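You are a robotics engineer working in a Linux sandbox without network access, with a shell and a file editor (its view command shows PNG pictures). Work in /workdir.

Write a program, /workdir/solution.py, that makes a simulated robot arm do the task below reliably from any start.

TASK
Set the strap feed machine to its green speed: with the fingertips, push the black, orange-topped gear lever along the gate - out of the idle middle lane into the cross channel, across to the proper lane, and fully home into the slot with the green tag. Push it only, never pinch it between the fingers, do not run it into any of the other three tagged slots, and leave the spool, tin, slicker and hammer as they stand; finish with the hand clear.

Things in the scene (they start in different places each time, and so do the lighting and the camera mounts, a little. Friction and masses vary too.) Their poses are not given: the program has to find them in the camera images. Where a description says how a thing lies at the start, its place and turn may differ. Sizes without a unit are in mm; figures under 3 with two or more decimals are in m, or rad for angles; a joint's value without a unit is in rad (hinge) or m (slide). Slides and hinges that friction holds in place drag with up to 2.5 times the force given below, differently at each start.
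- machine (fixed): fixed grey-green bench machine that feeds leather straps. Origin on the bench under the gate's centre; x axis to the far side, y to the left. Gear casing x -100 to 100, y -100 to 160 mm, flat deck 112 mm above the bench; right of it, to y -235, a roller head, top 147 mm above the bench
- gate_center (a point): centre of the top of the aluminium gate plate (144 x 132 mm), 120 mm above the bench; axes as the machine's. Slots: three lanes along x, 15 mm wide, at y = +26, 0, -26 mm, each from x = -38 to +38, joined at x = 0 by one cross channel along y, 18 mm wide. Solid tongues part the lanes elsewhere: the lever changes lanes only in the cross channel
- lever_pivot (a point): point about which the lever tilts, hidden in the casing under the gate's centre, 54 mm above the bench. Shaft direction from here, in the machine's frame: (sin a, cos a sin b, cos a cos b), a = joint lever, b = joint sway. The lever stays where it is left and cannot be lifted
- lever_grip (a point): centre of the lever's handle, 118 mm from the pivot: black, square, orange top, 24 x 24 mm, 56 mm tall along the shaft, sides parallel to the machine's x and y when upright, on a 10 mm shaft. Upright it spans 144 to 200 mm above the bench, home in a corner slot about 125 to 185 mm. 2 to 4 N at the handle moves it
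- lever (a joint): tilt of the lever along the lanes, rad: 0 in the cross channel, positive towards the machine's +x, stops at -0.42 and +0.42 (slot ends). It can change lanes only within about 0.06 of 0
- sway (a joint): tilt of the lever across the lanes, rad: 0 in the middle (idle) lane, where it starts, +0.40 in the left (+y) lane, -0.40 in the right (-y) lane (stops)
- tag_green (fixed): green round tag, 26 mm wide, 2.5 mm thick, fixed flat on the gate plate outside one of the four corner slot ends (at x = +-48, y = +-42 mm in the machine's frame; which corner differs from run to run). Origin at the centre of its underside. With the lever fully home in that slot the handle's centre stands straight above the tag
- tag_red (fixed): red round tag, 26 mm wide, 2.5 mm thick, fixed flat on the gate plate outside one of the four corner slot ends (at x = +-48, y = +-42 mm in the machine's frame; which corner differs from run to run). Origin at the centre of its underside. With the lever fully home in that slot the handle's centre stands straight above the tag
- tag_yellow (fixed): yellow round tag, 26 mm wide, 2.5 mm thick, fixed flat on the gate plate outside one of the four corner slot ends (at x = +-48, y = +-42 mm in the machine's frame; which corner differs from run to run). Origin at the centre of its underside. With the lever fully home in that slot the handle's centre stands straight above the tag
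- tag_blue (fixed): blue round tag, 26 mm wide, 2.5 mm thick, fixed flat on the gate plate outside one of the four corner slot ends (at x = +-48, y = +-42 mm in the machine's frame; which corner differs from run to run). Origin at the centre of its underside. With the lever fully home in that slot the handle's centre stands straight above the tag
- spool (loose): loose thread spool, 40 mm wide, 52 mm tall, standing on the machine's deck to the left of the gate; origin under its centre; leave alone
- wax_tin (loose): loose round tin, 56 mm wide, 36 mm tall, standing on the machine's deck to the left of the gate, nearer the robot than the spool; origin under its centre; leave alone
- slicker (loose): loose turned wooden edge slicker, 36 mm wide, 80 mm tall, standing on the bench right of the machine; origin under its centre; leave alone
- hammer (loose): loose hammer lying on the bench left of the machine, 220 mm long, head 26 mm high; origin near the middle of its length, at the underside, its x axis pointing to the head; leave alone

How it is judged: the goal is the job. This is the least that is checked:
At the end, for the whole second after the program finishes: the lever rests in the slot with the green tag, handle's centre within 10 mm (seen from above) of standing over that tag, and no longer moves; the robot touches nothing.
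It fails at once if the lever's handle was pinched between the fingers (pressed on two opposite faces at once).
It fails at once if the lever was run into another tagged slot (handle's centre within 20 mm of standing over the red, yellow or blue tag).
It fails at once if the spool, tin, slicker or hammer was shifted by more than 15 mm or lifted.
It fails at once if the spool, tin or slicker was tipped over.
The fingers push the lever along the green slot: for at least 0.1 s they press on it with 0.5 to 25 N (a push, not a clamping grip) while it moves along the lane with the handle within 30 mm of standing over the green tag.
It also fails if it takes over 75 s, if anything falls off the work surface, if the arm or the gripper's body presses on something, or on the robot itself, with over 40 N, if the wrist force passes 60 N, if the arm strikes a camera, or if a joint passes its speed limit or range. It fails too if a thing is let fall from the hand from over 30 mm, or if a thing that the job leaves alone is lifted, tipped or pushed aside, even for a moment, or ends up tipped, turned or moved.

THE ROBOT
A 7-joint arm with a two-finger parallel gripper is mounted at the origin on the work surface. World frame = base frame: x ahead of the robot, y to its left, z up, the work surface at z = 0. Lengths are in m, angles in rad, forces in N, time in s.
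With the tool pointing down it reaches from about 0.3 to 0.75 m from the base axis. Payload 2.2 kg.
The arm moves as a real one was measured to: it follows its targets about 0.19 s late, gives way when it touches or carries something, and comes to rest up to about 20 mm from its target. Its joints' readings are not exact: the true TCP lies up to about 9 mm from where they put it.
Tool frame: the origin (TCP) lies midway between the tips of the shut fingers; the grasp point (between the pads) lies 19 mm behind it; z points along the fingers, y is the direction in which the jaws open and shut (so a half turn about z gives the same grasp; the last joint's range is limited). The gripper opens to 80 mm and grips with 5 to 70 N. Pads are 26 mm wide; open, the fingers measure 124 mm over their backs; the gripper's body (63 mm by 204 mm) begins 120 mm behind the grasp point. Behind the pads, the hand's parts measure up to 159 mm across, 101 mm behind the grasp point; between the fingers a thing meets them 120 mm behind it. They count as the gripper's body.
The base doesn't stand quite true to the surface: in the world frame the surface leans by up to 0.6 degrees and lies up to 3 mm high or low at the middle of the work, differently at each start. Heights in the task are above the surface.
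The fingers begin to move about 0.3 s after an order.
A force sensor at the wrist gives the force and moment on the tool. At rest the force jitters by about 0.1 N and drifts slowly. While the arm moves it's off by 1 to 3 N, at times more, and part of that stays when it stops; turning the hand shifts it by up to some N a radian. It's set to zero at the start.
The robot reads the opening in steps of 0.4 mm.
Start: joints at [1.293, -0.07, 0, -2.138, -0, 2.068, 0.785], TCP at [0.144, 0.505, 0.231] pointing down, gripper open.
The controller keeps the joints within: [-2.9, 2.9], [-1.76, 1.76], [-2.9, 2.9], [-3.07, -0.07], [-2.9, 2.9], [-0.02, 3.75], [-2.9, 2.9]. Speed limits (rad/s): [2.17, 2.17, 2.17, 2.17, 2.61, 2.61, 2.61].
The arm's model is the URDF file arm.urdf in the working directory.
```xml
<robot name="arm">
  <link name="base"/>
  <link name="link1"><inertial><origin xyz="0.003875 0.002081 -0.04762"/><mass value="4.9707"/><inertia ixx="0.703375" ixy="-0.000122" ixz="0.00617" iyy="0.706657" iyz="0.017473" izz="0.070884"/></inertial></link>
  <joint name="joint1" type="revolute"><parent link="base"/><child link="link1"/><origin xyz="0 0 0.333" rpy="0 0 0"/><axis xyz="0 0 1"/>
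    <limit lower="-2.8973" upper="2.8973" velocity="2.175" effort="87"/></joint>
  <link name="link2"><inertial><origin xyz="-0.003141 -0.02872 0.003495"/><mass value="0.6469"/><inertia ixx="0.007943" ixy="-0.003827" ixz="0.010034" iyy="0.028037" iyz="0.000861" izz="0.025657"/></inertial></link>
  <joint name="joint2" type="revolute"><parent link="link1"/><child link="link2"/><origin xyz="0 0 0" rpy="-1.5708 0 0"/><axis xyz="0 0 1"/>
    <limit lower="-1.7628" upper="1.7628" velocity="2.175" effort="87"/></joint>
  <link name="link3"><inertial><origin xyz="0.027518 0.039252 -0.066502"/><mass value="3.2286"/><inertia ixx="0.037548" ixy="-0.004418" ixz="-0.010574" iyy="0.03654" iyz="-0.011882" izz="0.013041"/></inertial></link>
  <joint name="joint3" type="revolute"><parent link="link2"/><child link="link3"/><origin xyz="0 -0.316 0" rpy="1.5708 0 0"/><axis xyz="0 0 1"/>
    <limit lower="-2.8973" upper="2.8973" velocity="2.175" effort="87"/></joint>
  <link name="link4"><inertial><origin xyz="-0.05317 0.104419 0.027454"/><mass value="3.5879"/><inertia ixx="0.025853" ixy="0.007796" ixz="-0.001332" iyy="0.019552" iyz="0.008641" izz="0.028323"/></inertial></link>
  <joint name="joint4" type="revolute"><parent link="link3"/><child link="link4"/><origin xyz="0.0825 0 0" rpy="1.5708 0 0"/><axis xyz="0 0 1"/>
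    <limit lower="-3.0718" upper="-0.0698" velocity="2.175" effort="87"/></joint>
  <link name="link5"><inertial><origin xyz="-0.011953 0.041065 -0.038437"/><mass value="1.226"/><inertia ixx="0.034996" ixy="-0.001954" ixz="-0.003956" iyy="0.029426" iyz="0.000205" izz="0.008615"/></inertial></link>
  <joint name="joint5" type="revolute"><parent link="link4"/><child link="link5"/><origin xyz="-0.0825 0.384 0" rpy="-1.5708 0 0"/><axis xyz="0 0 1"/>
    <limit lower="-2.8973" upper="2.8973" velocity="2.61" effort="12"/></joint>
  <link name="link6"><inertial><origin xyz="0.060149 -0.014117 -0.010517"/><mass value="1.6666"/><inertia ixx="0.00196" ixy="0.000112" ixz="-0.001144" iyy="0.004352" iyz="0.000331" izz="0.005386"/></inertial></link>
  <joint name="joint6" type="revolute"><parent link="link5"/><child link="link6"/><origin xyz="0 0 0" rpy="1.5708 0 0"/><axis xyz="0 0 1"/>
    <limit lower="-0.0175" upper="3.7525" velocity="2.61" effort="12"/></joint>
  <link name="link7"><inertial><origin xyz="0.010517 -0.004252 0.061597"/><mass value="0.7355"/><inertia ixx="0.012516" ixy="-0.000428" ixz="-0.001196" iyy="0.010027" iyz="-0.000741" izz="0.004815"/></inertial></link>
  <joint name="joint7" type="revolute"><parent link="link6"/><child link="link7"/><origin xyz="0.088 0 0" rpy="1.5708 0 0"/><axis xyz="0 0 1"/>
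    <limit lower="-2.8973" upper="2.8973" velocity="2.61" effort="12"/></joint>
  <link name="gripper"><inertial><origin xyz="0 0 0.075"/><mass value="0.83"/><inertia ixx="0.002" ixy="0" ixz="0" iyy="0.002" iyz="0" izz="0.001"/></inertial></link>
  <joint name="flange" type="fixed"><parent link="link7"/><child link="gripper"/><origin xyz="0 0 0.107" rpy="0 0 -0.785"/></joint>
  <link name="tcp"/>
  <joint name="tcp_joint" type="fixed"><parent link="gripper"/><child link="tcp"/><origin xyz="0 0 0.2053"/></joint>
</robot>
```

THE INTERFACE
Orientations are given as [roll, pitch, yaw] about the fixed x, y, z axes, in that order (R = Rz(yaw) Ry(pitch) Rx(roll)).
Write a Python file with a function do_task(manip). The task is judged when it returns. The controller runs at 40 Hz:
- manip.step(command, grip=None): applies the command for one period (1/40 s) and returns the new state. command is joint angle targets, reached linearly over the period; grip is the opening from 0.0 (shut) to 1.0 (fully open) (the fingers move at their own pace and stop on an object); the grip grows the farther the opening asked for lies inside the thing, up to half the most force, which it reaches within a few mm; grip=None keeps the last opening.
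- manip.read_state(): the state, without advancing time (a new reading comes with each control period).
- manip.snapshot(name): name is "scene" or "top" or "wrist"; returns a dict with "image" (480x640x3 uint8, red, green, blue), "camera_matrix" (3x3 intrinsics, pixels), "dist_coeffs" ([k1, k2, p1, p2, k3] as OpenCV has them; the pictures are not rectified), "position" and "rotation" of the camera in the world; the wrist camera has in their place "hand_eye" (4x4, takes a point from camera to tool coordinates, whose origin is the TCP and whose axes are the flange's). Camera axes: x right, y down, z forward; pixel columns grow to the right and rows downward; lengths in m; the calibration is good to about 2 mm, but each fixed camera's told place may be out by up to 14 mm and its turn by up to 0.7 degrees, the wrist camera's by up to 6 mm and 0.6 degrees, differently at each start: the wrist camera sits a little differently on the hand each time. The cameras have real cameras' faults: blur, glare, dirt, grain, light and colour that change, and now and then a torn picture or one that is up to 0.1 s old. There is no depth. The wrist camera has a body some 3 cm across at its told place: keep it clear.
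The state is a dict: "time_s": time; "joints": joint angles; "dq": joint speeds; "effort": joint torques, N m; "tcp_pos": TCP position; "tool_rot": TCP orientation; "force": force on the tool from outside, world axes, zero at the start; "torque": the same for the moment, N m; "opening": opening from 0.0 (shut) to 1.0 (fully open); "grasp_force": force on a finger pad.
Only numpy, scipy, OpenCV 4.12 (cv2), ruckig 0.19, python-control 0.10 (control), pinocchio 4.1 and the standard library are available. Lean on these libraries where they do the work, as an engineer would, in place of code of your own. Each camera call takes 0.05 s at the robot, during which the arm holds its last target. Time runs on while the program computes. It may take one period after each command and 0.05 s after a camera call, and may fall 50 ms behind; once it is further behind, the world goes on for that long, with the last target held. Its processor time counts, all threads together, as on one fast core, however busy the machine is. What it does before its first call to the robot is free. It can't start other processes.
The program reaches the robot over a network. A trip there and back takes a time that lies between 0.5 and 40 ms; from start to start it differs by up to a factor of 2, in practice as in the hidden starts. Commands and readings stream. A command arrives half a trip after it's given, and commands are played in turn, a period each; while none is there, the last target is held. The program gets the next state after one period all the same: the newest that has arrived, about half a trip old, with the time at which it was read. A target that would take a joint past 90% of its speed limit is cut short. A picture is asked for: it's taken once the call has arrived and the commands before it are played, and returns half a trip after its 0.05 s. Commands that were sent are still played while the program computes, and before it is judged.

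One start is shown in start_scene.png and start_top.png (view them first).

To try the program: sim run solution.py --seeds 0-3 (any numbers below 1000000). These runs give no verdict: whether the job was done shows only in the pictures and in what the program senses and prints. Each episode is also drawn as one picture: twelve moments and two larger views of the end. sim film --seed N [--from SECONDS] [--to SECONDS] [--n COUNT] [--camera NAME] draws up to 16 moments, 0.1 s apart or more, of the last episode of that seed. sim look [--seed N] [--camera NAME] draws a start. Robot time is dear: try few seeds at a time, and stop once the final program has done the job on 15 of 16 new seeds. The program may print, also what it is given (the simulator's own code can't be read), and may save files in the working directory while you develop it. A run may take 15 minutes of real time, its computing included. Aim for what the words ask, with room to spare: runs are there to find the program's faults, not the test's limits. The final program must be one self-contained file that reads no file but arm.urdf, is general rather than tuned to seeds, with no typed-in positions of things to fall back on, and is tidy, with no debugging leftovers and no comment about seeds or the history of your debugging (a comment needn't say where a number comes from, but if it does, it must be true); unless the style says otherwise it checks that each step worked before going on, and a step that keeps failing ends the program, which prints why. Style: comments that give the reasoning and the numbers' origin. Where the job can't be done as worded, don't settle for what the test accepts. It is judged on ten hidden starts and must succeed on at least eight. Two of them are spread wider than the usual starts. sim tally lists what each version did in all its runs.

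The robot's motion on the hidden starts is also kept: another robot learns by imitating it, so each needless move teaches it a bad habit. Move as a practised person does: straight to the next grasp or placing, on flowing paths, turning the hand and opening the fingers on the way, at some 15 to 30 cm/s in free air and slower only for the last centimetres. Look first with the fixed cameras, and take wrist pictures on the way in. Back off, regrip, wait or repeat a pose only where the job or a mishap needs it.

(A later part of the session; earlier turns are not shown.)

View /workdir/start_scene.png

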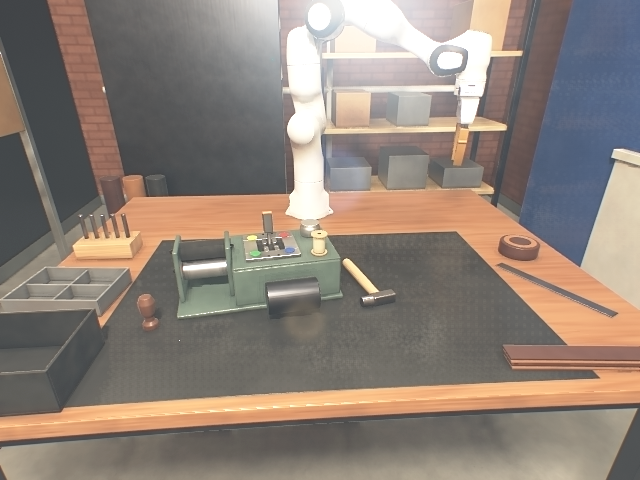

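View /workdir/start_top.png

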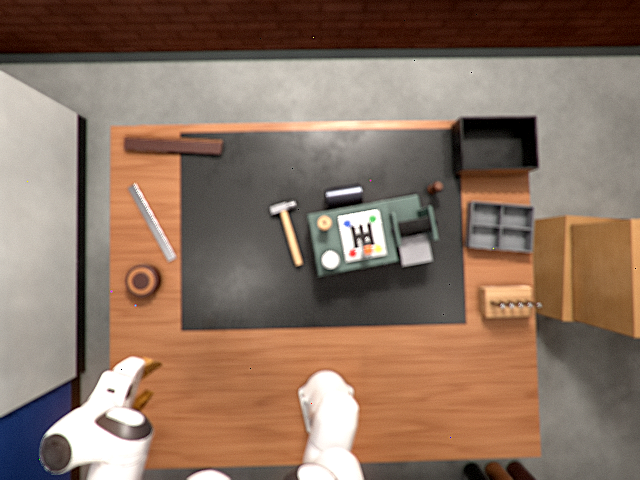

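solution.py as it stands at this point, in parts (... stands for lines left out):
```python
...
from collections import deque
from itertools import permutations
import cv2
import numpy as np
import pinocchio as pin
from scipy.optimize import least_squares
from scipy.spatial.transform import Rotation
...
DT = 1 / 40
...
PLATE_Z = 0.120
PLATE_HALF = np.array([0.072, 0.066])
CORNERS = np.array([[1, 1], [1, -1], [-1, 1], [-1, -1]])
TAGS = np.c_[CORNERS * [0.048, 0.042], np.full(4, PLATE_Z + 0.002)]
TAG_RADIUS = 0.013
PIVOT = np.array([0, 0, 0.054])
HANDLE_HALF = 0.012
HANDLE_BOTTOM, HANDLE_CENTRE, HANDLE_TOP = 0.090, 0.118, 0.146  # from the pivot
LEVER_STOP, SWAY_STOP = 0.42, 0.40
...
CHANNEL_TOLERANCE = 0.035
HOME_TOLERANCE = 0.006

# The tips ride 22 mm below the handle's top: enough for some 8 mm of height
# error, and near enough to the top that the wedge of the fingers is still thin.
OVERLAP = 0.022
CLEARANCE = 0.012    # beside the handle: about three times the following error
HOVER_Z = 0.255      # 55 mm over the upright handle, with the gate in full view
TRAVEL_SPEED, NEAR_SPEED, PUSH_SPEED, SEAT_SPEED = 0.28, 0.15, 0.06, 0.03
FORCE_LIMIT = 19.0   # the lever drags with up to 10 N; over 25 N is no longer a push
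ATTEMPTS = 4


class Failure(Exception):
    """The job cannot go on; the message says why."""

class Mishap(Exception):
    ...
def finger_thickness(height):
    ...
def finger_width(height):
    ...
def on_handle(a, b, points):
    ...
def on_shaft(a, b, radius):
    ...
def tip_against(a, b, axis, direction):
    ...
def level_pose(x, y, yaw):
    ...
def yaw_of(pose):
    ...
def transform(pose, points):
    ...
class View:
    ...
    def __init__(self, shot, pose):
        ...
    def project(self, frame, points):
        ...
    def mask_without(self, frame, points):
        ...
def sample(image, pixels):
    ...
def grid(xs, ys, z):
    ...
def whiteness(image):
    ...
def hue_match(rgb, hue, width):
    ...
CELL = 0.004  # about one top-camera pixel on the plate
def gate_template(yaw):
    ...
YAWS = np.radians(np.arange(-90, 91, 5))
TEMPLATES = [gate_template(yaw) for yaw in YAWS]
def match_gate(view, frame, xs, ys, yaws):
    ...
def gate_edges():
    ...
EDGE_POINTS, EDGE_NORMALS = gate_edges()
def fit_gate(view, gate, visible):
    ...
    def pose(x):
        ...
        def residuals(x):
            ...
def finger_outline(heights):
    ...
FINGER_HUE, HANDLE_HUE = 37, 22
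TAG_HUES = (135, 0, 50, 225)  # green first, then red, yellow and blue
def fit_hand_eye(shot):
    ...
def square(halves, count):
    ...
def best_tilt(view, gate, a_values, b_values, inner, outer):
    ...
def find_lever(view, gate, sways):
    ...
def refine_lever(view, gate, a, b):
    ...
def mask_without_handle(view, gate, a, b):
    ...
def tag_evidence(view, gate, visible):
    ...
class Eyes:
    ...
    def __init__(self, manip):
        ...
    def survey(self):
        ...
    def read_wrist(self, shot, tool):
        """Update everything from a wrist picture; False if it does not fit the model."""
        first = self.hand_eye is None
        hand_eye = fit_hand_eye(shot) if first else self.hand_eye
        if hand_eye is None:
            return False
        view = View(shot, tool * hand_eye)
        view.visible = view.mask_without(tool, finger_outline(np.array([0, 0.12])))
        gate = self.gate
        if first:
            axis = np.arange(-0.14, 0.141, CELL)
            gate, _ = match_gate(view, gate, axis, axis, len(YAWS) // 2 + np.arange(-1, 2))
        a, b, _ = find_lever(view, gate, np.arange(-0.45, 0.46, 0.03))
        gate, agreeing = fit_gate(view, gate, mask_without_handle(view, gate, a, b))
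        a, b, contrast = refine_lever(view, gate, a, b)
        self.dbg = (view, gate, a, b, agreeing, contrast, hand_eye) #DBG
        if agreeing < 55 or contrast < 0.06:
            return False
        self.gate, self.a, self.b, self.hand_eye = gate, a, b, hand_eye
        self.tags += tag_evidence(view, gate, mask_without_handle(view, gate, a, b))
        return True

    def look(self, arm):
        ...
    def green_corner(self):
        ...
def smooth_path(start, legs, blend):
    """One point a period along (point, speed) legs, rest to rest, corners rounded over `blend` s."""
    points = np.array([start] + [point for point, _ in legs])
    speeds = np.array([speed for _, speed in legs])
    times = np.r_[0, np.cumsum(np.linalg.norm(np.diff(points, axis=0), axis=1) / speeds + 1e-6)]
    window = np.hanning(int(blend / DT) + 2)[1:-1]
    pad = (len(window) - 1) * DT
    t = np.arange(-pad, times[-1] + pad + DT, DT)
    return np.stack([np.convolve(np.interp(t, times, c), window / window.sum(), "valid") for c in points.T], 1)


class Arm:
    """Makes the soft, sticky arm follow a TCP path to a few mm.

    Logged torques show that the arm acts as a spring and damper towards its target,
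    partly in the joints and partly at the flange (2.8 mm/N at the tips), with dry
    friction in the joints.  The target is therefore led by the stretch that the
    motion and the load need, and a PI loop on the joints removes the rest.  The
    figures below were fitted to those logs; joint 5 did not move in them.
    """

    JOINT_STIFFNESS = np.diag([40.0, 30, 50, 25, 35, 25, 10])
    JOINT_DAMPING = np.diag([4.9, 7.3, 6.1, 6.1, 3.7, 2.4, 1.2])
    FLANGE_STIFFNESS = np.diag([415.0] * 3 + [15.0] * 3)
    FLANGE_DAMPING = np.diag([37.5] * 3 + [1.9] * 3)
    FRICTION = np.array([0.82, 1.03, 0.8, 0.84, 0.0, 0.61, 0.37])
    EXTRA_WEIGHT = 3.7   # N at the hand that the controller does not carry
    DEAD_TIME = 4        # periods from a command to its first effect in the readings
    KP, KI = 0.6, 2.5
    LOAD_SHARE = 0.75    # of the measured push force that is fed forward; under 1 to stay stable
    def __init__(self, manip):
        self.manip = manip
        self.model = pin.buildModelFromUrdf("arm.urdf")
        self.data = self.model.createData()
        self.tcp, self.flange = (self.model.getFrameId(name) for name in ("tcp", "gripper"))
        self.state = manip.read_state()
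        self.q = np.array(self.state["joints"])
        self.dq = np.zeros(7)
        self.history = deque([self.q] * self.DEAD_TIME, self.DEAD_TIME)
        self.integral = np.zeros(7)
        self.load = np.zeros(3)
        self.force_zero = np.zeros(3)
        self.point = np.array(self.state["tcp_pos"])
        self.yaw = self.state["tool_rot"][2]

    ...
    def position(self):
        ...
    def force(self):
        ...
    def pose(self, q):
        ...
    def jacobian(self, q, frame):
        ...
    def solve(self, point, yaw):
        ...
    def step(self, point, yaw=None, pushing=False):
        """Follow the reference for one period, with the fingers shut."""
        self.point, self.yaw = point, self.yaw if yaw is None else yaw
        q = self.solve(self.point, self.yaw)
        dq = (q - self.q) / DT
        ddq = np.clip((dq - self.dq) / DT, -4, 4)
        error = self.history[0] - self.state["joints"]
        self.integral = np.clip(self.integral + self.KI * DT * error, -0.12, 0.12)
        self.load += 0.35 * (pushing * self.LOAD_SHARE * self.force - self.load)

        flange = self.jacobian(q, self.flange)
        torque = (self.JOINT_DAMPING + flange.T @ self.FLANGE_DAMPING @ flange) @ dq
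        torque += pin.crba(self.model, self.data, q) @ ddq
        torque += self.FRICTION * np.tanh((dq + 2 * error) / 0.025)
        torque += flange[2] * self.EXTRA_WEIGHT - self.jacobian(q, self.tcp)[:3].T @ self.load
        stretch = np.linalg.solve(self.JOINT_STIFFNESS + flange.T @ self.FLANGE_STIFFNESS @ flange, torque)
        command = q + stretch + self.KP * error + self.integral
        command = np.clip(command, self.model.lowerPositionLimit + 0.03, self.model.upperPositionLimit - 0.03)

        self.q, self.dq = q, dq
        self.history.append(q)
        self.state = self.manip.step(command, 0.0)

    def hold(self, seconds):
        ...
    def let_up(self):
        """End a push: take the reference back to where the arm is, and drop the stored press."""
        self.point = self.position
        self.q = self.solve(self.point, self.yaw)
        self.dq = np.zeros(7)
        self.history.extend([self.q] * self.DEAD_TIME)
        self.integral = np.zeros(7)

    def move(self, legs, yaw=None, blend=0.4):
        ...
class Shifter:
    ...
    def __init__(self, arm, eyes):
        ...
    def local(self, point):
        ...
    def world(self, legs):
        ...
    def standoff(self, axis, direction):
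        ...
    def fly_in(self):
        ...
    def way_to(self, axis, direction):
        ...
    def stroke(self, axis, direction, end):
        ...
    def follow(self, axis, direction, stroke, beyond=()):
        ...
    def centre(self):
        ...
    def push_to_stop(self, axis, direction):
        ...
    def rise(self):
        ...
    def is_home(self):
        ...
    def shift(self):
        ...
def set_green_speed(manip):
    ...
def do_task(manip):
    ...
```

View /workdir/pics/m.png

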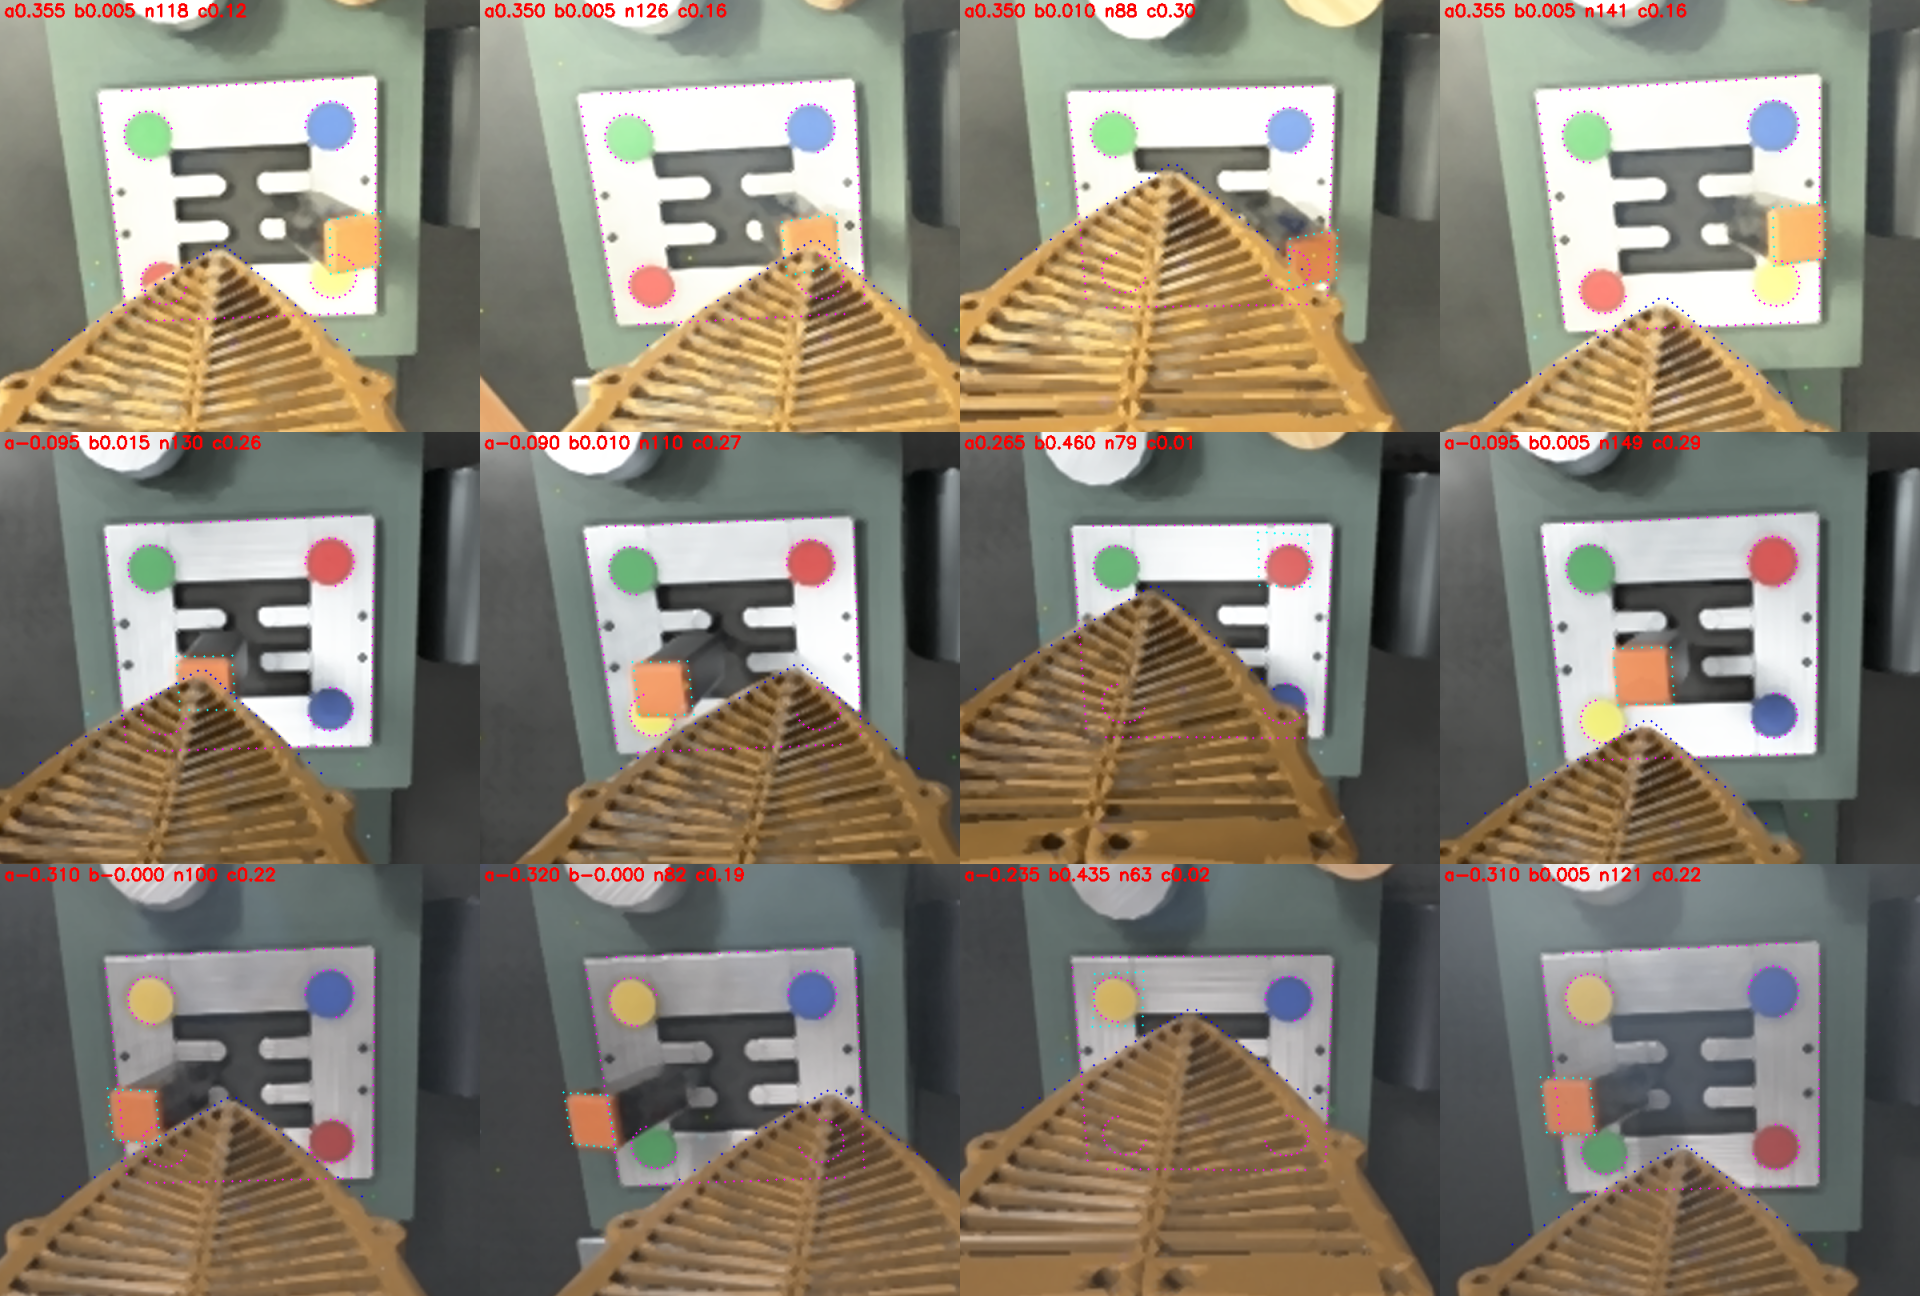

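```bash
cd /workdir; cat > dev/fake.py <<'E'
import sys; sys.path.insert(0,'.')
from solution import *
import solution
np.set_printoptions(precision=3,suppress=True,linewidth=200)
class M:
    def __init__(s,gate,a,drag,delay=3,fs=1):
        s.m=pin.buildModelFromUrdf('arm.urdf'); s.d=s.m.createData(); s.T=s.m.getFrameId('tcp'); s.G=s.m.getFrameId('gripper')
        s.q=np.array([1.293,-.07,0,-2.138,0,2.068,.785]); s.dq=np.zeros(7); s.buf=deque([s.q.copy()]*(delay+1)); s.t=0; s.F=np.zeros(3)
        s.gate=gate; s.l=np.array([a,0.]); s.drag=drag; s.log=[]; s.fs=fs; s.rng=np.random.default_rng(0); s.n=np.zeros(3)
    def read_state(s):
        pin.framesForwardKinematics(s.m,s.d,s.q); T=s.d.oMf[s.T]
        return dict(time_s=s.t,joints=s.q.copy(),tcp_pos=T.translation.copy(),tool_rot=pin.rpy.matrixToRpy(T.rotation),force=s.F+s.n)
    def step(s,c,g=None):
        s.buf.append(c.copy()); c0=s.buf.popleft(); c1=s.buf[0]; h=DT/12
        Mm=pin.crba(s.m,s.d,s.q)+np.diag([.18]*4+[.04]*3)
        J=pin.computeFrameJacobian(s.m,s.d,s.q,s.G,pin.LOCAL_WORLD_ALIGNED);Jt=pin.computeFrameJacobian(s.m,s.d,s.q,s.T,pin.LOCAL_WORLD_ALIGNED)[:3]
        K=Arm.JOINT_STIFFNESS+J.T@Arm.FLANGE_STIFFNESS@J; D=Arm.JOINT_DAMPING+J.T@Arm.FLANGE_DAMPING@J
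        Mi=np.linalg.inv(Mm+h*D); fc=np.array([.82,1.03,.8,.84,.6,.61,.37])*s.fs; f=np.zeros(7)
        for i in range(12):
            p=transform(s.gate.inverse(),s.read_state()['tcp_pos']); F=np.zeros(3)
            for ax in (0,1):
                for d in (-1,1):
                    t=tip_against(*s.l,ax,d); pen=d*(p-t)[ax]
                    if 0<pen<.006 and abs(p-t)[1-ax]<.018 and p[2]<t[2]+.02:
                        ex=pen-s.drag/8000
                        if ex>0 and (ax==0 or abs(s.l[0])<.06): s.l[ax]=np.clip(s.l[ax]+d*ex/.14,*[(-.42,.42),(-.4,.4)][ax])
                        F[ax]-=d*8000*d*(p-tip_against(*s.l,ax,d))[ax]
            s.F=s.gate.rotation@F
            tau=K@(c0+(c1-c0)*(i+1)/12-s.q)-D@s.dq-J[2]*3.7+Jt.T@s.F
            v=s.dq+h*Mi@(tau+f)
            for _ in range(4):
                for j in range(7):
                    n=np.clip(f[j]-v[j]/(h*Mi[j,j]),-fc[j],fc[j]); v+=h*Mi[:,j]*(n-f[j]); f[j]=n
            s.dq=v; s.q=s.q+h*v
        s.t+=DT; s.n=.8*s.n+s.rng.normal(0,.35,3)
        st=s.read_state(); s.log.append((s.t,s.arm.point,st['tcp_pos'],s.F.copy(),s.l.copy())); return st
class E:
    def __init__(s,m,g): s.m=m; s.g=np.array(g); s.gate=m.gate; s.a,s.b=m.l
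    def look(s,arm):
        for _ in range(3): s.m.step(s.m.buf[-1])
        s.a,s.b=s.m.l
        for _ in range(3): s.m.step(s.m.buf[-1])
        s.looks.append(np.round([s.a,s.m.l[0]],3).tolist())
    def green_corner(s): return s.g
def run(gate,a,drag,g,v=False,**k):
    m=M(level_pose(*gate),a,drag,**k); e=E(m,g); e.looks=[]; arm=m.arm=Arm(m); sh=Shifter(arm,e)
    sh.fly_in(); n0=len(m.log); e.look(arm)
    try: sh.shift()
    except Mishap as x: print(x)
    sh.rise()
    L=m.log; err=np.array([L[i][2]-L[i-3][1] for i in range(3,len(L))]); F=np.array([np.linalg.norm(l[3]) for l in L])
    free=np.array([F[max(i-12,0):i+1].max()==0 for i in range(3,len(L))])
    print(gate,a,drag,g,'T%.1f'%m.t,m.l,e.looks,'Fmax %.1f'%F.max(),'fly',abs(err[:n0-3]).max(0)*1e3,'near',abs(err[n0:][free[n0:]]).max(0)*1e3)
    if v:
        for i in range(n0,len(L),3): print('%.2f'%L[i][0],np.round(sh.local(L[i][2])*1e3,1),np.round(err[i-3]@m.gate.rotation*1e3,1),np.round(F[i],1),L[i][4])
if __name__=='__main__':
    run((.55,-.05,-.4),.35,3,(-1,1),v=True)
    run((.55,-.05,-.4),.35,9,(-1,-1))
    run((.68,.05,.2),.35,6,(1,-1),delay=4)
    run((.6,.25,.5),-.1,9,(1,1),delay=2)
    run((.6,.25,.5),-.1,2,(1,1),fs=.7)
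    run((.6,0,0),-.3,5,(1,1),fs=1.3)
E
python3 dev/fake.py
```

```text
(0.55, -0.05, -0.4) 0.35 3 (-1, 1) T10.8 [-0.42  0.4 ] [[0.35, 0.35], [-0.004, -0.005]] Fmax 11.7 fly [1.911 2.875 1.244] near [3.246 4.436 4.066]
3.47 [ 83.2   1.3 255.1] [0.7 1.3 0.1] 0.0 [0.35 0.  ]
3.55 [ 83.    1.3 255.6] [0.5 1.3 0.6] 0.0 [0.35 0.  ]
3.62 [ 82.7   1.2 255.8] [0.2 1.2 0.8] 0.0 [0.35 0.  ]
3.70 [ 82.4   1.1 255.8] [-0.1  1.1  0.8] 0.0 [0.35 0.  ]
3.77 [ 82.2   1.  255.5] [-0.3  1.   0.8] 0.0 [0.35 0.  ]
3.85 [ 82.    1.  253.5] [-0.5  1.   0.9] 0.0 [0.35 0.  ]
3.92 [ 81.7   0.9 248.2] [-0.8  0.9  1.2] 0.0 [0.35 0.  ]
4.00 [ 81.3   0.8 238.9] [-1.2  0.8  1.1] 0.0 [0.35 0.  ]
4.07 [ 80.9   0.7 227.1] [-1.6  0.7  0.2] 0.0 [0.35 0.  ]
4.15 [ 80.7   0.6 214.8] [-1.8  0.6 -0.8] 0.0 [0.35 0.  ]
4.22 [ 80.7   0.6 203.1] [-1.8  0.6 -1.3] 0.0 [0.35 0.  ]
4.30 [ 81.    0.7 191.9] [-1.5  0.7 -1.2] 0.0 [0.35 0.  ]
4.37 [ 81.3   0.7 181.5] [-1.   0.7 -0.8] 0.0 [0.35 0.  ]
4.45 [ 81.    0.6 172.7] [-0.3  0.6 -0.8] 0.0 [0.35 0.  ]
4.52 [ 79.4   0.2 167.4] [ 0.5  0.2 -1. ] 0.0 [0.35 0.  ]
4.60 [ 76.3  -0.7 165.7] [ 1.2 -0.7 -1. ] 0.0 [0.35 0.  ]
4.67 [ 71.9  -1.8 166.4] [ 1.1 -1.8 -0.6] 0.0 [0.35 0.  ]
4.75 [ 68.6  -2.2 168.4] [ 2.2 -2.2  0.3] 3.0 [0.339 0.   ]
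4.83 [ 66.6  -1.8 171.3] [ 4.3 -1.8  1.9] 3.0 [0.324 0.   ]
4.90 [ 62.1  -1.2 173.2] [ 4.2 -1.2  2.3] 3.1 [0.291 0.   ]
4.98 [ 56.1  -0.4 173.4] [ 2.4 -0.4  1.3] 3.0 [0.246 0.   ]
5.05 [ 49.6   0.3 173. ] [ 0.3  0.3 -0.3] 3.0 [0.2 0. ]
5.13 [ 44.    0.8 173.1] [-1.   0.8 -1.2] 3.0 [0.159 0.   ]
5.20 [ 39.5   0.9 174.3] [-1.1  0.9 -1. ] 3.0 [0.127 0.   ]
5.28 [ 35.6   0.6 175.9] [-0.5  0.6 -0.2] 3.0 [0.1 0. ]
5.35 [ 31.8  -0.  177.3] [ 0.1 -0.   0.5] 3.0 [0.073 0.   ]
5.43 [ 27.9  -0.4 178. ] [ 0.4 -0.4  0.6] 3.0 [0.046 0.   ]
5.50 [ 23.9  -0.7 177.7] [-0.3 -0.7 -0. ] 3.0 [0.018 0.   ]
5.58 [ 21.1  -0.9 177.3] [-1.1 -0.9 -0.6] 3.0 [-0.001  0.   ]
5.65 [ 20.5  -1.1 177.2] [-2.2 -0.3 -0.4] 3.0 [-0.005  0.   ]
5.73 [ 20.5  -1.1 177.2] [-2.2 -0.3 -0.4] 3.0 [-0.005  0.   ]
5.80 [ 20.6  -1.1 177.2] [-2.1 -0.3 -0.3] 2.2 [-0.005  0.   ]
5.88 [ 21.6  -0.8 177.8] [-1.8  0.   0.2] 0.0 [-0.005  0.   ]
5.95 [ 24.6  -0.5 178.3] [-1.1  0.9  0.6] 0.0 [-0.005  0.   ]
6.03 [ 29.1  -2.8 178.5] [-0.1  1.7  0.7] 0.0 [-0.005  0.   ]
6.10 [ 33.4  -9.7 178.4] [1.4 1.8 0.4] 0.0 [-0.005  0.   ]
6.18 [ 34.7 -20.3 178. ] [ 2.6  0.4 -0. ] 0.0 [-0.005  0.   ]
6.25 [ 31.9 -30.3 177.5] [ 3.2 -2.  -0.5] 0.0 [-0.005  0.   ]
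6.33 [ 24.8 -35.6 177.2] [ 3.3 -3.4 -0.8] 0.0 [-0.005  0.   ]
6.40 [ 14.3 -35.9 177.2] [ 2.2 -3.  -0.8] 0.0 [-0.005  0.   ]
6.48 [  4.1 -32.7 177.4] [-0.4 -1.1 -0.6] 0.0 [-0.005  0.   ]
6.55 [ -2.6 -27.9 177.9] [-3.2  0.8 -0.1] 0.0 [-0.005  0.   ]
6.63 [ -4.7 -22.6 178.2] [-4.3  2.   0.1] 0.0 [-0.005  0.   ]
6.70 [ -3.8 -18.3 178. ] [-3.3  1.7 -0.1] 3.0 [-0.005  0.018]
6.78 [ -1.7 -16.3 177.5] [-1.3 -0.7 -0.8] 3.0 [-0.005  0.032]
6.85 [  1.  -13.8 177.2] [ 1.4 -2.7 -1.2] 3.1 [-0.005  0.05 ]
6.93 [  2.6  -9.6 177. ] [ 3.1 -3.  -1.4] 3.1 [-0.005  0.083]
7.00 [  2.6  -3.9 176.8] [ 3.1 -1.8 -1.5] 3.2 [-0.005  0.129]
7.08 [  1.8   2.7 176.8] [ 2.3  0.3 -1.2] 3.2 [-0.005  0.182]
7.15 [  0.7   9.  176.8] [ 1.2  2.1 -0.7] 3.2 [-0.005  0.233]
7.23 [ -0.3  14.  176.6] [ 0.1  2.7 -0.3] 3.1 [-0.005  0.274]
7.30 [ -0.9  17.5 175.9] [-0.5  1.8 -0.1] 3.1 [-0.005  0.303]
7.38 [ -0.9  20.1 175. ] [-0.5 -0.  -0.1] 3.1 [-0.005  0.324]
7.45 [ -0.5  22.7 174.1] [-0.1 -1.5 -0. ] 3.1 [-0.005  0.346]
7.53 [ -0.1  26.  173.4] [ 0.4 -1.9 -0. ] 3.1 [-0.005  0.373]
7.60 [  0.2  29.6 173. ] [ 0.6 -1.2 -0. ] 6.4 [-0.005  0.4  ]
7.68 [  0.4  29.5 172.4] [ 0.9 -3.8 -0.5] 6.2 [-0.005  0.4  ]
7.75 [  0.7  30.  172.3] [ 1.2 -5.5 -0.6] 10.2 [-0.005  0.4  ]
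7.83 [  1.2  29.2 172.3] [ 0.7 -0.3  0.1] 4.4 [-0.005  0.4  ]
7.90 [  1.6  27.9 172.3] [ 1.2 -1.   0. ] 0.0 [-0.005  0.4  ]
7.98 [  1.7  25.5 172.2] [ 0.9 -0.8 -0.1] 0.0 [-0.005  0.4  ]
8.05 [  2.9  21.  172.1] [-0.2 -1.1 -0.1] 0.0 [-0.005  0.4  ]
8.13 [  7.5  16.3 171.6] [-1.6 -2.1  0.1] 0.0 [-0.005  0.4  ]
8.20 [ 16.4  14.3 170.8] [-1.6 -3.1  0.5] 0.0 [-0.005  0.4  ]
8.28 [ 26.   16.7 169.8] [-0.1 -3.4  0.7] 0.0 [-0.005  0.4  ]
8.35 [ 32.4  23.7 169. ] [ 1.6 -2.9  0.5] 0.0 [-0.005  0.4  ]
8.43 [ 34.4  34.5 168.3] [ 2.4 -1.   0. ] 0.0 [-0.005  0.4  ]
8.50 [ 33.1  45.1 167.7] [ 2.3  2.  -0.6] 0.0 [-0.005  0.4  ]
8.58 [ 29.2  51.1 167.3] [ 1.4  3.9 -1. ] 0.0 [-0.005  0.4  ]
8.65 [ 24.8  52.  167.1] [ 1.   3.8 -1.1] 0.0 [-0.005  0.4  ]
8.73 [ 20.3  50.3 167.2] [ 0.9  2.  -1.2] 0.0 [-0.005  0.4  ]
8.80 [ 18.1  49.4 168. ] [ 3.3  1.  -0.5] 3.0 [-0.017  0.4  ]
8.88 [ 15.7  48.5 169.1] [5.4 0.  0.5] 3.0 [-0.033  0.4  ]
8.95 [ 10.8  46.7 169.2] [ 5.  -1.8  0.6] 2.9 [-0.066  0.4  ]
9.03 [  4.9  45.8 168.5] [ 3.5 -2.6 -0.1] 2.9 [-0.106  0.4  ]
9.10 [ -1.7  46.5 167.5] [ 1.5 -1.9 -0.9] 2.9 [-0.151  0.4  ]
9.18 [ -7.5  47.8 167.3] [ 0.1 -0.4 -0.8] 2.9 [-0.191  0.4  ]
9.25 [-12.9  48.7 167.4] [-0.7  0.7 -0.3] 2.9 [-0.227  0.4  ]
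9.33 [-18.4  48.2 166.9] [-1.8  0.3 -0.3] 3.0 [-0.264  0.4  ]
9.40 [-23.4  46.4 165.9] [-2.4 -1.2 -0.7] 3.0 [-0.299  0.4  ]
9.48 [-27.4  44.7 164.8] [-2.  -2.5 -1.1] 3.0 [-0.327  0.4  ]
9.55 [-30.7  43.8 163.9] [-0.9 -3.1 -1. ] 3.1 [-0.354  0.4  ]
9.63 [-34.2  43.7 163.3] [-0.2 -2.8 -0.6] 3.1 [-0.383  0.4  ]
9.70 [-37.6  44.5 163.2] [-0.  -1.7 -0. ] 3.1 [-0.411  0.4  ]
9.78 [-38.7  46.2 164. ] [1.7 0.2 1.1] 5.2 [-0.42  0.4 ]
9.85 [-39.1  47.4 165.3] [3.7 1.4 2.5] 7.6 [-0.42  0.4 ]
9.93 [-39.3  47.5 166.3] [-0.3  0.4  1.5] 9.5 [-0.42  0.4 ]
10.00 [-38.4  47.5 167.3] [0.3 0.4 2.5] 2.0 [-0.42  0.4 ]
10.08 [-37.7  47.1 167. ] [-0.9 -0.   1.9] 0.0 [-0.42  0.4 ]
10.15 [-34.8  46.6 167.4] [-1.7 -0.5 -0.3] 0.0 [-0.42  0.4 ]
10.23 [-29.9  46.5 172.2] [-0.5 -0.6 -2.7] 0.0 [-0.42  0.4 ]
10.30 [-26.2  46.5 183.3] [ 1.1 -0.6 -3.5] 0.0 [-0.42  0.4 ]
10.38 [-25.   46.9 198.9] [ 1.9 -0.2 -2.4] 0.0 [-0.42  0.4 ]
10.45 [-25.3  46.7 216. ] [ 1.6 -0.4 -0.3] 0.0 [-0.42  0.4 ]
10.53 [-26.1  46.4 232.7] [ 0.9 -0.7  1.7] 0.0 [-0.42  0.4 ]
10.60 [-26.9  46.  246.8] [ 0.  -1.1  3.3] 0.0 [-0.42  0.4 ]
10.68 [-27.4  45.8 255.5] [-0.4 -1.3  4.1] 0.0 [-0.42  0.4 ]
10.75 [-27.4  45.8 257.7] [-0.4 -1.2  3.2] 0.0 [-0.42  0.4 ]
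(0.55, -0.05, -0.4) 0.35 9 (-1, -1) T10.9 [-0.42 -0.4 ] [[0.35, 0.35], [0.003, -0.002]] Fmax 18.5 fly [1.911 2.875 1.244] near [4.217 3.335 3.844]
(0.68, 0.05, 0.2) 0.35 6 (1, -1) T11.0 [ 0.42 -0.4 ] [[0.35, 0.35], [0.002, -0.005]] Fmax 17.0 fly [11.547  5.21   3.356] near [7.983 7.582 6.732]
(0.6, 0.25, 0.5) -0.1 9 (1, 1) T9.6 [0.42 0.4 ] [[-0.1, -0.1], [-0.01, -0.009]] Fmax 18.3 fly [3.66  3.468 1.606] near [2.427 3.712 6.314]
(0.6, 0.25, 0.5) -0.1 2 (1, 1) T9.2 [0.42 0.4 ] [[-0.1, -0.1], [0.009, 0.018]] Fmax 8.5 fly [3.572 2.662 2.105] near [5.595 5.686 5.377]
(0.6, 0, 0) -0.3 5 (1, 1) T10.3 [0.42 0.4 ] [[-0.3, -0.3], [-0.0, 0.004]] Fmax 13.9 fly [1.537 4.514 1.43 ] near [4.213 3.95  3.067]
```

```bash
cd /workdir; python3 - <<'E'
s=open('solution.py').read()
s=s.replace("np.tanh((dq + 2 * error) / 0.025)","np.tanh((dq + self.KF * error) / 0.025)")
s=s.replace("    KP, KI = 0.6, 2.5\n","    KP, KI, KD, KF = 0.6, 2.5, 0.0, 2.0\n")
s=s.replace("self.history = deque([self.q] * self.DEAD_TIME, self.DEAD_TIME)","self.history = deque([(self.q, self.dq)] * self.DEAD_TIME, self.DEAD_TIME)")
s=s.replace("""error = self.history[0] - self.state["joints"]""","""error, speed_error = np.subtract(self.history[0], (self.state["joints"], self.state["dq"]))""")
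s=s.replace("self.KP * error + self.integral","self.KP * error + self.KD * speed_error + self.integral")
s=s.replace("self.history.append(q)","self.history.append((q, dq))").replace("self.history.extend([self.q] *","self.history.extend([(self.q, self.dq)] *")
s=s.replace("torque += pin.crba(self.model, self.data, q) @ ddq","torque += pin.crba(self.model, self.data, q) @ ddq + self.ROTOR_INERTIA * ddq")
s=s.replace("    FRICTION =","    ROTOR_INERTIA = np.array([0.18] * 4 + [0.03] * 3)\n    FRICTION =")
s=s.replace("FORCE_LIMIT = 19.0 ","FORCE_LIMIT = 22.0 ")
open('solution.py','w').write(s)
s=open('dev/fake.py').read()
s=s.replace("joints=s.q.copy(),","joints=s.q.copy(),dq=s.dq.copy(),")
s=s.replace("    print(gate,a","    if k.get('q') or QUIET: return np.sqrt((err[n0:]**2).sum(1).mean())*1e3,abs(err[n0:][free[n0:]]).max()*1e3,abs(e.looks[1][1]),F.max(),len(e.looks)\n    print(gate,a").replace("class M:","QUIET=False\nclass M:")
open('dev/fake.py','w').write(s)
E
cat > dev/tune.py <<'E'
import fake,itertools,numpy as np
from multiprocessing import Pool
fake.QUIET=True
def f(p):
    A=fake.Arm; A.KP,A.KI,A.KD,A.KF=p; r=fake.run
    R=np.array([r((.55,-.05,-.4),.35,9,(-1,-1)),r((.66,.05,.2),.35,5,(1,-1),delay=4),r((.6,.25,.5),-.1,8,(1,1),delay=3),r((.6,.25,.5),-.1,2,(1,1),fs=.85),r((.6,0,0),-.3,5,(1,1),fs=1.15,delay=2)])
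    return p,R.mean(0),R.max(0)
with Pool(4) as P:
    for r in sorted(P.map(f,list(itertools.product((.3,.7,1.1),(1.,2.),(0,.07,.14),(0,1.5)))),key=lambda r:r[1][0]): print(*r)
E
OMP_NUM_THREADS=1 python3 dev/tune.py
```

```text
the lever does not come to the cross channel
the lever does not come to the cross channel
the lever's stop was not felt
the lever does not come to the cross channel
the lever is blocked
the lever does not come to the cross channel
the lever does not come to the cross channel
the lever does not come to the cross channel
the lever does not come to the cross channel
the lever does not come to the cross channel
(1.1, 1.0, 0.07, 1.5) [ 2.808  3.555  0.01  14.385  2.   ] [ 3.909  6.668  0.018 16.917  2.   ]
(1.1, 2.0, 0.07, 1.5) [ 2.821  3.623  0.007 15.178  2.   ] [ 3.973  6.616  0.012 17.651  2.   ]
(1.1, 1.0, 0.07, 0) [ 2.823  3.323  0.01  14.198  2.   ] [ 3.826  5.75   0.018 16.591  2.   ]
(1.1, 2.0, 0.07, 0) [ 2.838  3.551  0.008 14.78   2.   ] [ 3.971  6.061  0.017 17.581  2.   ]
(0.7, 2.0, 0.07, 1.5) [ 2.865  3.546  0.006 14.539  2.   ] [ 3.723  5.631  0.011 18.278  2.   ]
(0.7, 2.0, 0.07, 0) [ 2.92   3.654  0.006 14.734  2.   ] [ 3.764  5.757  0.009 19.599  2.   ]
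(1.1, 1.0, 0.14, 0) [ 2.928  5.172  0.01  15.635  2.   ] [ 4.837 12.572  0.019 21.3    2.   ]
(0.7, 1.0, 0.07, 1.5) [ 2.957  3.292  0.01  14.006  2.   ] [ 3.773  5.056  0.017 17.147  2.   ]
(0.7, 1.0, 0.07, 0) [ 3.009  3.401  0.011 13.837  2.   ] [ 3.78   5.169  0.02  17.038  2.   ]
(0.3, 2.0, 0.07, 1.5) [ 3.047  3.904  0.008 13.919  2.   ] [ 3.911  5.504  0.011 17.302  2.   ]
(1.1, 1.0, 0.14, 1.5) [ 3.108  6.106  0.01  16.293  2.   ] [ 5.864 16.193  0.017 21.379  2.   ]
(0.3, 2.0, 0.07, 0) [ 3.137  4.06   0.007 13.941  2.   ] [ 3.981  5.691  0.009 17.241  2.   ]
(0.3, 1.0, 0.07, 1.5) [ 3.221  3.831  0.012 13.717  2.   ] [ 4.147  5.534  0.021 16.717  2.   ]
(0.3, 1.0, 0.07, 0) [ 3.313  3.985  0.012 13.867  2.   ] [ 4.236  5.617  0.024 17.615  2.   ]
(0.7, 1.0, 0, 1.5) [ 3.534  4.666  0.009 15.059  2.   ] [ 4.4    6.049  0.014 18.945  2.   ]
(0.7, 1.0, 0, 0) [ 3.589  4.584  0.013 14.916  2.   ] [ 4.475  6.079  0.022 18.772  2.   ]
(0.7, 2.0, 0, 1.5) [ 3.607  5.052  0.006 15.76   2.   ] [ 4.539  6.636  0.016 20.469  2.   ]
(0.7, 2.0, 0, 0) [ 3.656  5.119  0.01  15.524  2.   ] [ 4.625  6.715  0.017 19.534  2.   ]
(0.3, 2.0, 0, 1.5) [ 3.658  4.808  0.008 12.955  2.   ] [ 4.449  6.415  0.015 16.528  2.   ]
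(1.1, 1.0, 0, 1.5) [ 3.679  5.313  0.006 16.348  2.   ] [ 5.188  7.232  0.015 21.538  2.   ]
(1.1, 1.0, 0, 0) [ 3.687  5.297  0.008 15.885  2.   ] [ 4.993  7.052  0.012 21.564  2.   ]
(0.3, 1.0, 0, 1.5) [ 3.69   4.655  0.012 13.326  2.   ] [ 4.5    6.457  0.024 16.094  2.   ]
(0.3, 2.0, 0, 0) [ 3.717  4.934  0.009 13.108  2.   ] [ 4.45   6.609  0.015 16.035  2.   ]
(0.3, 1.0, 0, 0) [ 3.869  4.818  0.011 13.604  2.   ] [ 4.614  6.626  0.022 17.667  2.   ]
(1.1, 2.0, 0, 1.5) [ 3.947  5.924  0.007 17.212  2.   ] [ 5.968  7.71   0.016 21.863  2.   ]
(1.1, 2.0, 0, 0) [ 3.954  5.752  0.007 17.295  2.   ] [ 5.82   7.309  0.02  21.072  2.   ]
(0.7, 2.0, 0.14, 0) [17.282 51.097  0.033 21.375  2.   ] [ 76.734 244.258   0.127  45.814   2.   ]
(1.1, 2.0, 0.14, 0) [20.111 83.057  0.006 13.919  2.   ] [ 91.299 403.207   0.013  21.018   2.   ]
(0.3, 2.0, 0.14, 0) [37.009 99.521  0.019 13.862  2.6  ] [174.368 484.993   0.059  21.107   5.   ]
(0.3, 1.0, 0.14, 0) [ 39.689 100.789   0.026  12.831   2.6  ] [186.627 491.976   0.067  17.7     5.   ]
(0.3, 2.0, 0.14, 1.5) [ 40.415 102.445   0.034  13.89    2.6  ] [191.818 499.874   0.139  21.205   5.   ]
(1.1, 2.0, 0.14, 1.5) [ 40.504 111.878   0.021  13.791   2.6  ] [193.271 545.639   0.078  20.928   5.   ]
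(0.3, 1.0, 0.14, 1.5) [ 41.005 100.61    0.038  13.114   2.6  ] [194.002 491.346   0.134  17.881   5.   ]
(0.7, 1.0, 0.14, 0) [ 42.165 105.26    0.026  13.005   2.6  ] [200.59  515.082   0.069  18.451   5.   ]
(0.7, 1.0, 0.14, 1.5) [ 44.22  110.367   0.031  13.4     2.6  ] [211.093 540.152   0.104  21.597   5.   ]
(0.7, 2.0, 0.14, 1.5) [ 44.299 112.27    0.043  13.312   2.6  ] [212.027 549.353   0.181  19.233   5.   ]
```

```bash
cd /workdir; python3 - <<'E'
s=open('solution.py').read()
s=s.replace("np.tanh((dq + self.KF * error) / 0.025)","np.tanh(dq / 0.025)")
s=s.replace("    KP, KI, KD, KF = 0.6, 2.5, 0.0, 2.0\n","    KP, KI, KD = 0.7, 1.8, 0.05  # tuned on this model, which turns unstable near KD = 0.14\n")
s=s.replace("        self.dbg = (view, gate, a, b, agreeing, contrast, hand_eye) #DBG\n","")
open('solution.py','w').write(s)
E
cat > dev/tail.py <<'E'

import pickle, time
LOG=dict(steps=[],looks=[],shots=[],ev=[]); CUR={}
_fg=fit_gate
def fit_gate(v,g,m):
    r=_fg(v,g,m); CUR.update(view=v,gate=r[0],n=r[1]); return r
_rl=refine_lever
def refine_lever(*a):
    r=_rl(*a); CUR.update(abc=r); return r
_rw=Eyes.read_wrist
def rw(self,shot,tool):
    t=time.process_time(); ok=_rw(self,shot,tool); t=time.process_time()-t
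    he=tool.actInv(CUR['view'].pose) if 'view' in CUR else tool
    LOG['looks'].append(dict(shot=shot,tool=tool.homogeneous,ok=ok,gate=CUR['gate'].homogeneous,abc=CUR['abc'],n=CUR['n'],he=he.homogeneous,k=len(LOG['steps'])))
    print('look t=%.1f ok=%d a=%.3f b=%.3f c=%.2f n=%d'%(self.manip.read_state()['time_s'],ok,*CUR['abc'],CUR['n']),'gate',np.round(transform(CUR['gate'],[0,0,.12])*1e3,1),'yaw %.2f'%yaw_of(CUR['gate']),'he',np.round((he.translation-shot['hand_eye'][:3,3])[:2]*1e3,1),'green',np.round(self.tags[:,0],2),'cpu %.2f'%t)
    return ok
Eyes.read_wrist=rw
_st=Arm.step
def st(self,point,yaw=None,pushing=False):
    _st(self,point,yaw,pushing); LOG['steps'].append((self.state,point,pushing,self.force))
Arm.step=st
_ps=Shifter.push_to_stop
def ps(self,ax,d):
    try: _ps(self,ax,d)
    finally:
        p=self.local(self.arm.position); print('  stop',ax,d,'off',np.round((p-tip_against(self.eyes.a,self.eyes.b,ax,d))*1e3,1),'F',np.round(self.arm.force@self.eyes.gate.rotation,1))
Shifter.push_to_stop=ps
_sv=Eyes.survey
def sv(self):
    snap=self.manip.snapshot
    class P:
        def snapshot(s,n):
            r=snap(n); LOG['shots'].append(r); return r
    m=self.manip; self.manip=P(); _sv(self); self.manip=m; LOG['top']=self.gate.translation.copy(); print('top',self.gate.translation[:2],'a %.2f'%self.a)
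Eyes.survey=sv
_dt=do_task
def do_task(m):
    try: _dt(m)
    finally:
        n='data/r_%d_%d.pkl'%tuple(np.round(LOG['top'][:2]*1e3)); print(n); pickle.dump(LOG,open(n,'wb'))
E
cat > dev/go.sh <<'E'
cd /workdir; cat solution.py dev/tail.py > dev/logged.py; sim run dev/logged.py --seeds $1 2>&1
E
bash dev/go.sh 0-3
```

```text
seed 0: ran (15.07 s, 0.06 s of it while the program computed)
  peaks (forces smoothed over 0.04 s; joint_speed as a share of its limit): {'wrist_N': 10.16, 'joint_speed': 0.31}
  printed:
    top [ 0.524 -0.036] a 0.33
    look t=3.6 ok=1 a=0.355 b=0.005 c=0.11 n=131 gate [521.5 -48.3 126.8] yaw -0.46 he [-2.  -2.5] green [0.   0.   0.32 0.  ] cpu 0.28
    look t=5.5 ok=1 a=-0.045 b=-0.020 c=0.16 n=123 gate [522.2 -46.1 127.6] yaw -0.46 he [-2.  -2.5] green [0.   0.   0.57 0.  ] cpu 0.07
    look t=8.5 ok=1 a=-0.015 b=0.010 c=0.24 n=129 gate [523.1 -44.9 127.9] yaw -0.46 he [-2.  -2.5] green [0.   0.   0.86 0.  ] cpu 0.09
      stop 1 1 off [ 0.3  5.7 -0.2] F [ 0.4 -5.1  1.7]
      stop 0 -1 off [-0.2 -1.2 -0.4] F [5.9 0.2 0.5]
    look t=13.8 ok=1 a=-0.410 b=0.390 c=0.08 n=94 gate [524.3 -45.8 126.6] yaw -0.46 he [-2.  -2.5] green [0.   0.   0.86 0.  ] cpu 0.06
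    The lever is home in the green slot.
    data/r_524_-36.pkl
seed 1: ran (12.97 s, 0.08 s of it while the program computed)
  peaks (forces smoothed over 0.04 s; joint_speed as a share of its limit): {'wrist_N': 12.19, 'joint_speed': 0.41}
  printed:
    top [0.62  0.168] a 0.09
    look t=3.2 ok=1 a=-0.035 b=0.010 c=0.28 n=123 gate [638.2 146.2 123.4] yaw 0.19 he [-2.5  3. ] green [0.55 0.   0.   0.  ] cpu 0.37
    look t=5.8 ok=1 a=-0.000 b=0.010 c=0.33 n=120 gate [637.1 148.2 124.2] yaw 0.19 he [-2.5  3. ] green [0.93 0.   0.   0.  ] cpu 0.09
      stop 1 1 off [-0.7  6.4  1.4] F [ 1.5 -6.4  2.8]
      stop 0 1 off [ 8.3 -0.3 -1. ] F [-11.1  -1.2   1.4]
    look t=11.7 ok=1 a=0.425 b=0.395 c=0.24 n=72 gate [638.8 146.2 122.8] yaw 0.19 he [-2.5  3. ] green [0.93 0.   0.   0.  ] cpu 0.11
    The lever is home in the green slot.
    data/r_620_168.pkl
seed 2: ran (11.55 s, 0.07 s of it while the program computed)
  peaks (forces smoothed over 0.04 s; joint_speed as a share of its limit): {'wrist_N': 10.23, 'joint_speed': 0.3}
  printed:
    top [0.568 0.024] a 0.27
    look t=3.4 ok=1 a=0.280 b=0.005 c=0.27 n=125 gate [565.6   6.1 118.9] yaw -0.17 he [-2.5 -1.5] green [0.   0.17 0.   0.  ] cpu 0.31
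    look t=5.2 ok=1 a=-0.020 b=0.005 c=0.35 n=122 gate [564.4   8.  120.9] yaw -0.17 he [-2.5 -1.5] green [0.   0.18 0.   0.  ] cpu 0.09
      stop 1 -1 off [0.5 5.8 0.6] F [-1.   8.9  2.1]
      stop 0 1 off [ 0.   0.8 -0.1] F [-6.2  0.8  0.3]
    look t=10.2 ok=1 a=0.405 b=-0.370 c=0.22 n=139 gate [564.9   7.  120.8] yaw -0.17 he [-2.5 -1.5] green [0.   0.18 0.   0.  ] cpu 0.09
    The lever is home in the green slot.
    data/r_568_24.pkl
seed 3: ran (12.03 s, 0.06 s of it while the program computed)
  peaks (forces smoothed over 0.04 s; joint_speed as a share of its limit): {'wrist_N': 11.24, 'joint_speed': 0.37}
  printed:
    top [ 0.564 -0.044] a 0.12
    look t=3.5 ok=1 a=0.160 b=0.010 c=0.23 n=139 gate [571.1 -42.7 122.7] yaw 0.43 he [-4.   1.5] green [0.   0.   0.58 0.  ] cpu 0.26
    look t=5.0 ok=1 a=0.010 b=0.015 c=0.34 n=116 gate [570.  -41.3 123. ] yaw 0.43 he [-4.   1.5] green [0.   0.   0.96 0.  ] cpu 0.17
      stop 1 1 off [-0.   6.4 -0.4] F [ 2.8 -6.3  1.2]
      stop 0 -1 off [-9.1 -0.2  2.1] F [10.8 -0.3  1.2]
    look t=10.7 ok=1 a=-0.435 b=0.405 c=0.22 n=92 gate [571.2 -40.  125.8] yaw 0.43 he [-4.   1.5] green [0.   0.   0.96 0.  ] cpu 0.08
    The lever is home in the green slot.
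    data/r_564_-44.pkl
seed 0 drawn, picture: /workdir/pics/film_19_0.png
seed 1 drawn, picture: /workdir/pics/film_19_1.png
seed 2 drawn, picture: /workdir/pics/film_19_2.png
seed 3 drawn, picture: /workdir/pics/film_19_3.png
4 run
```

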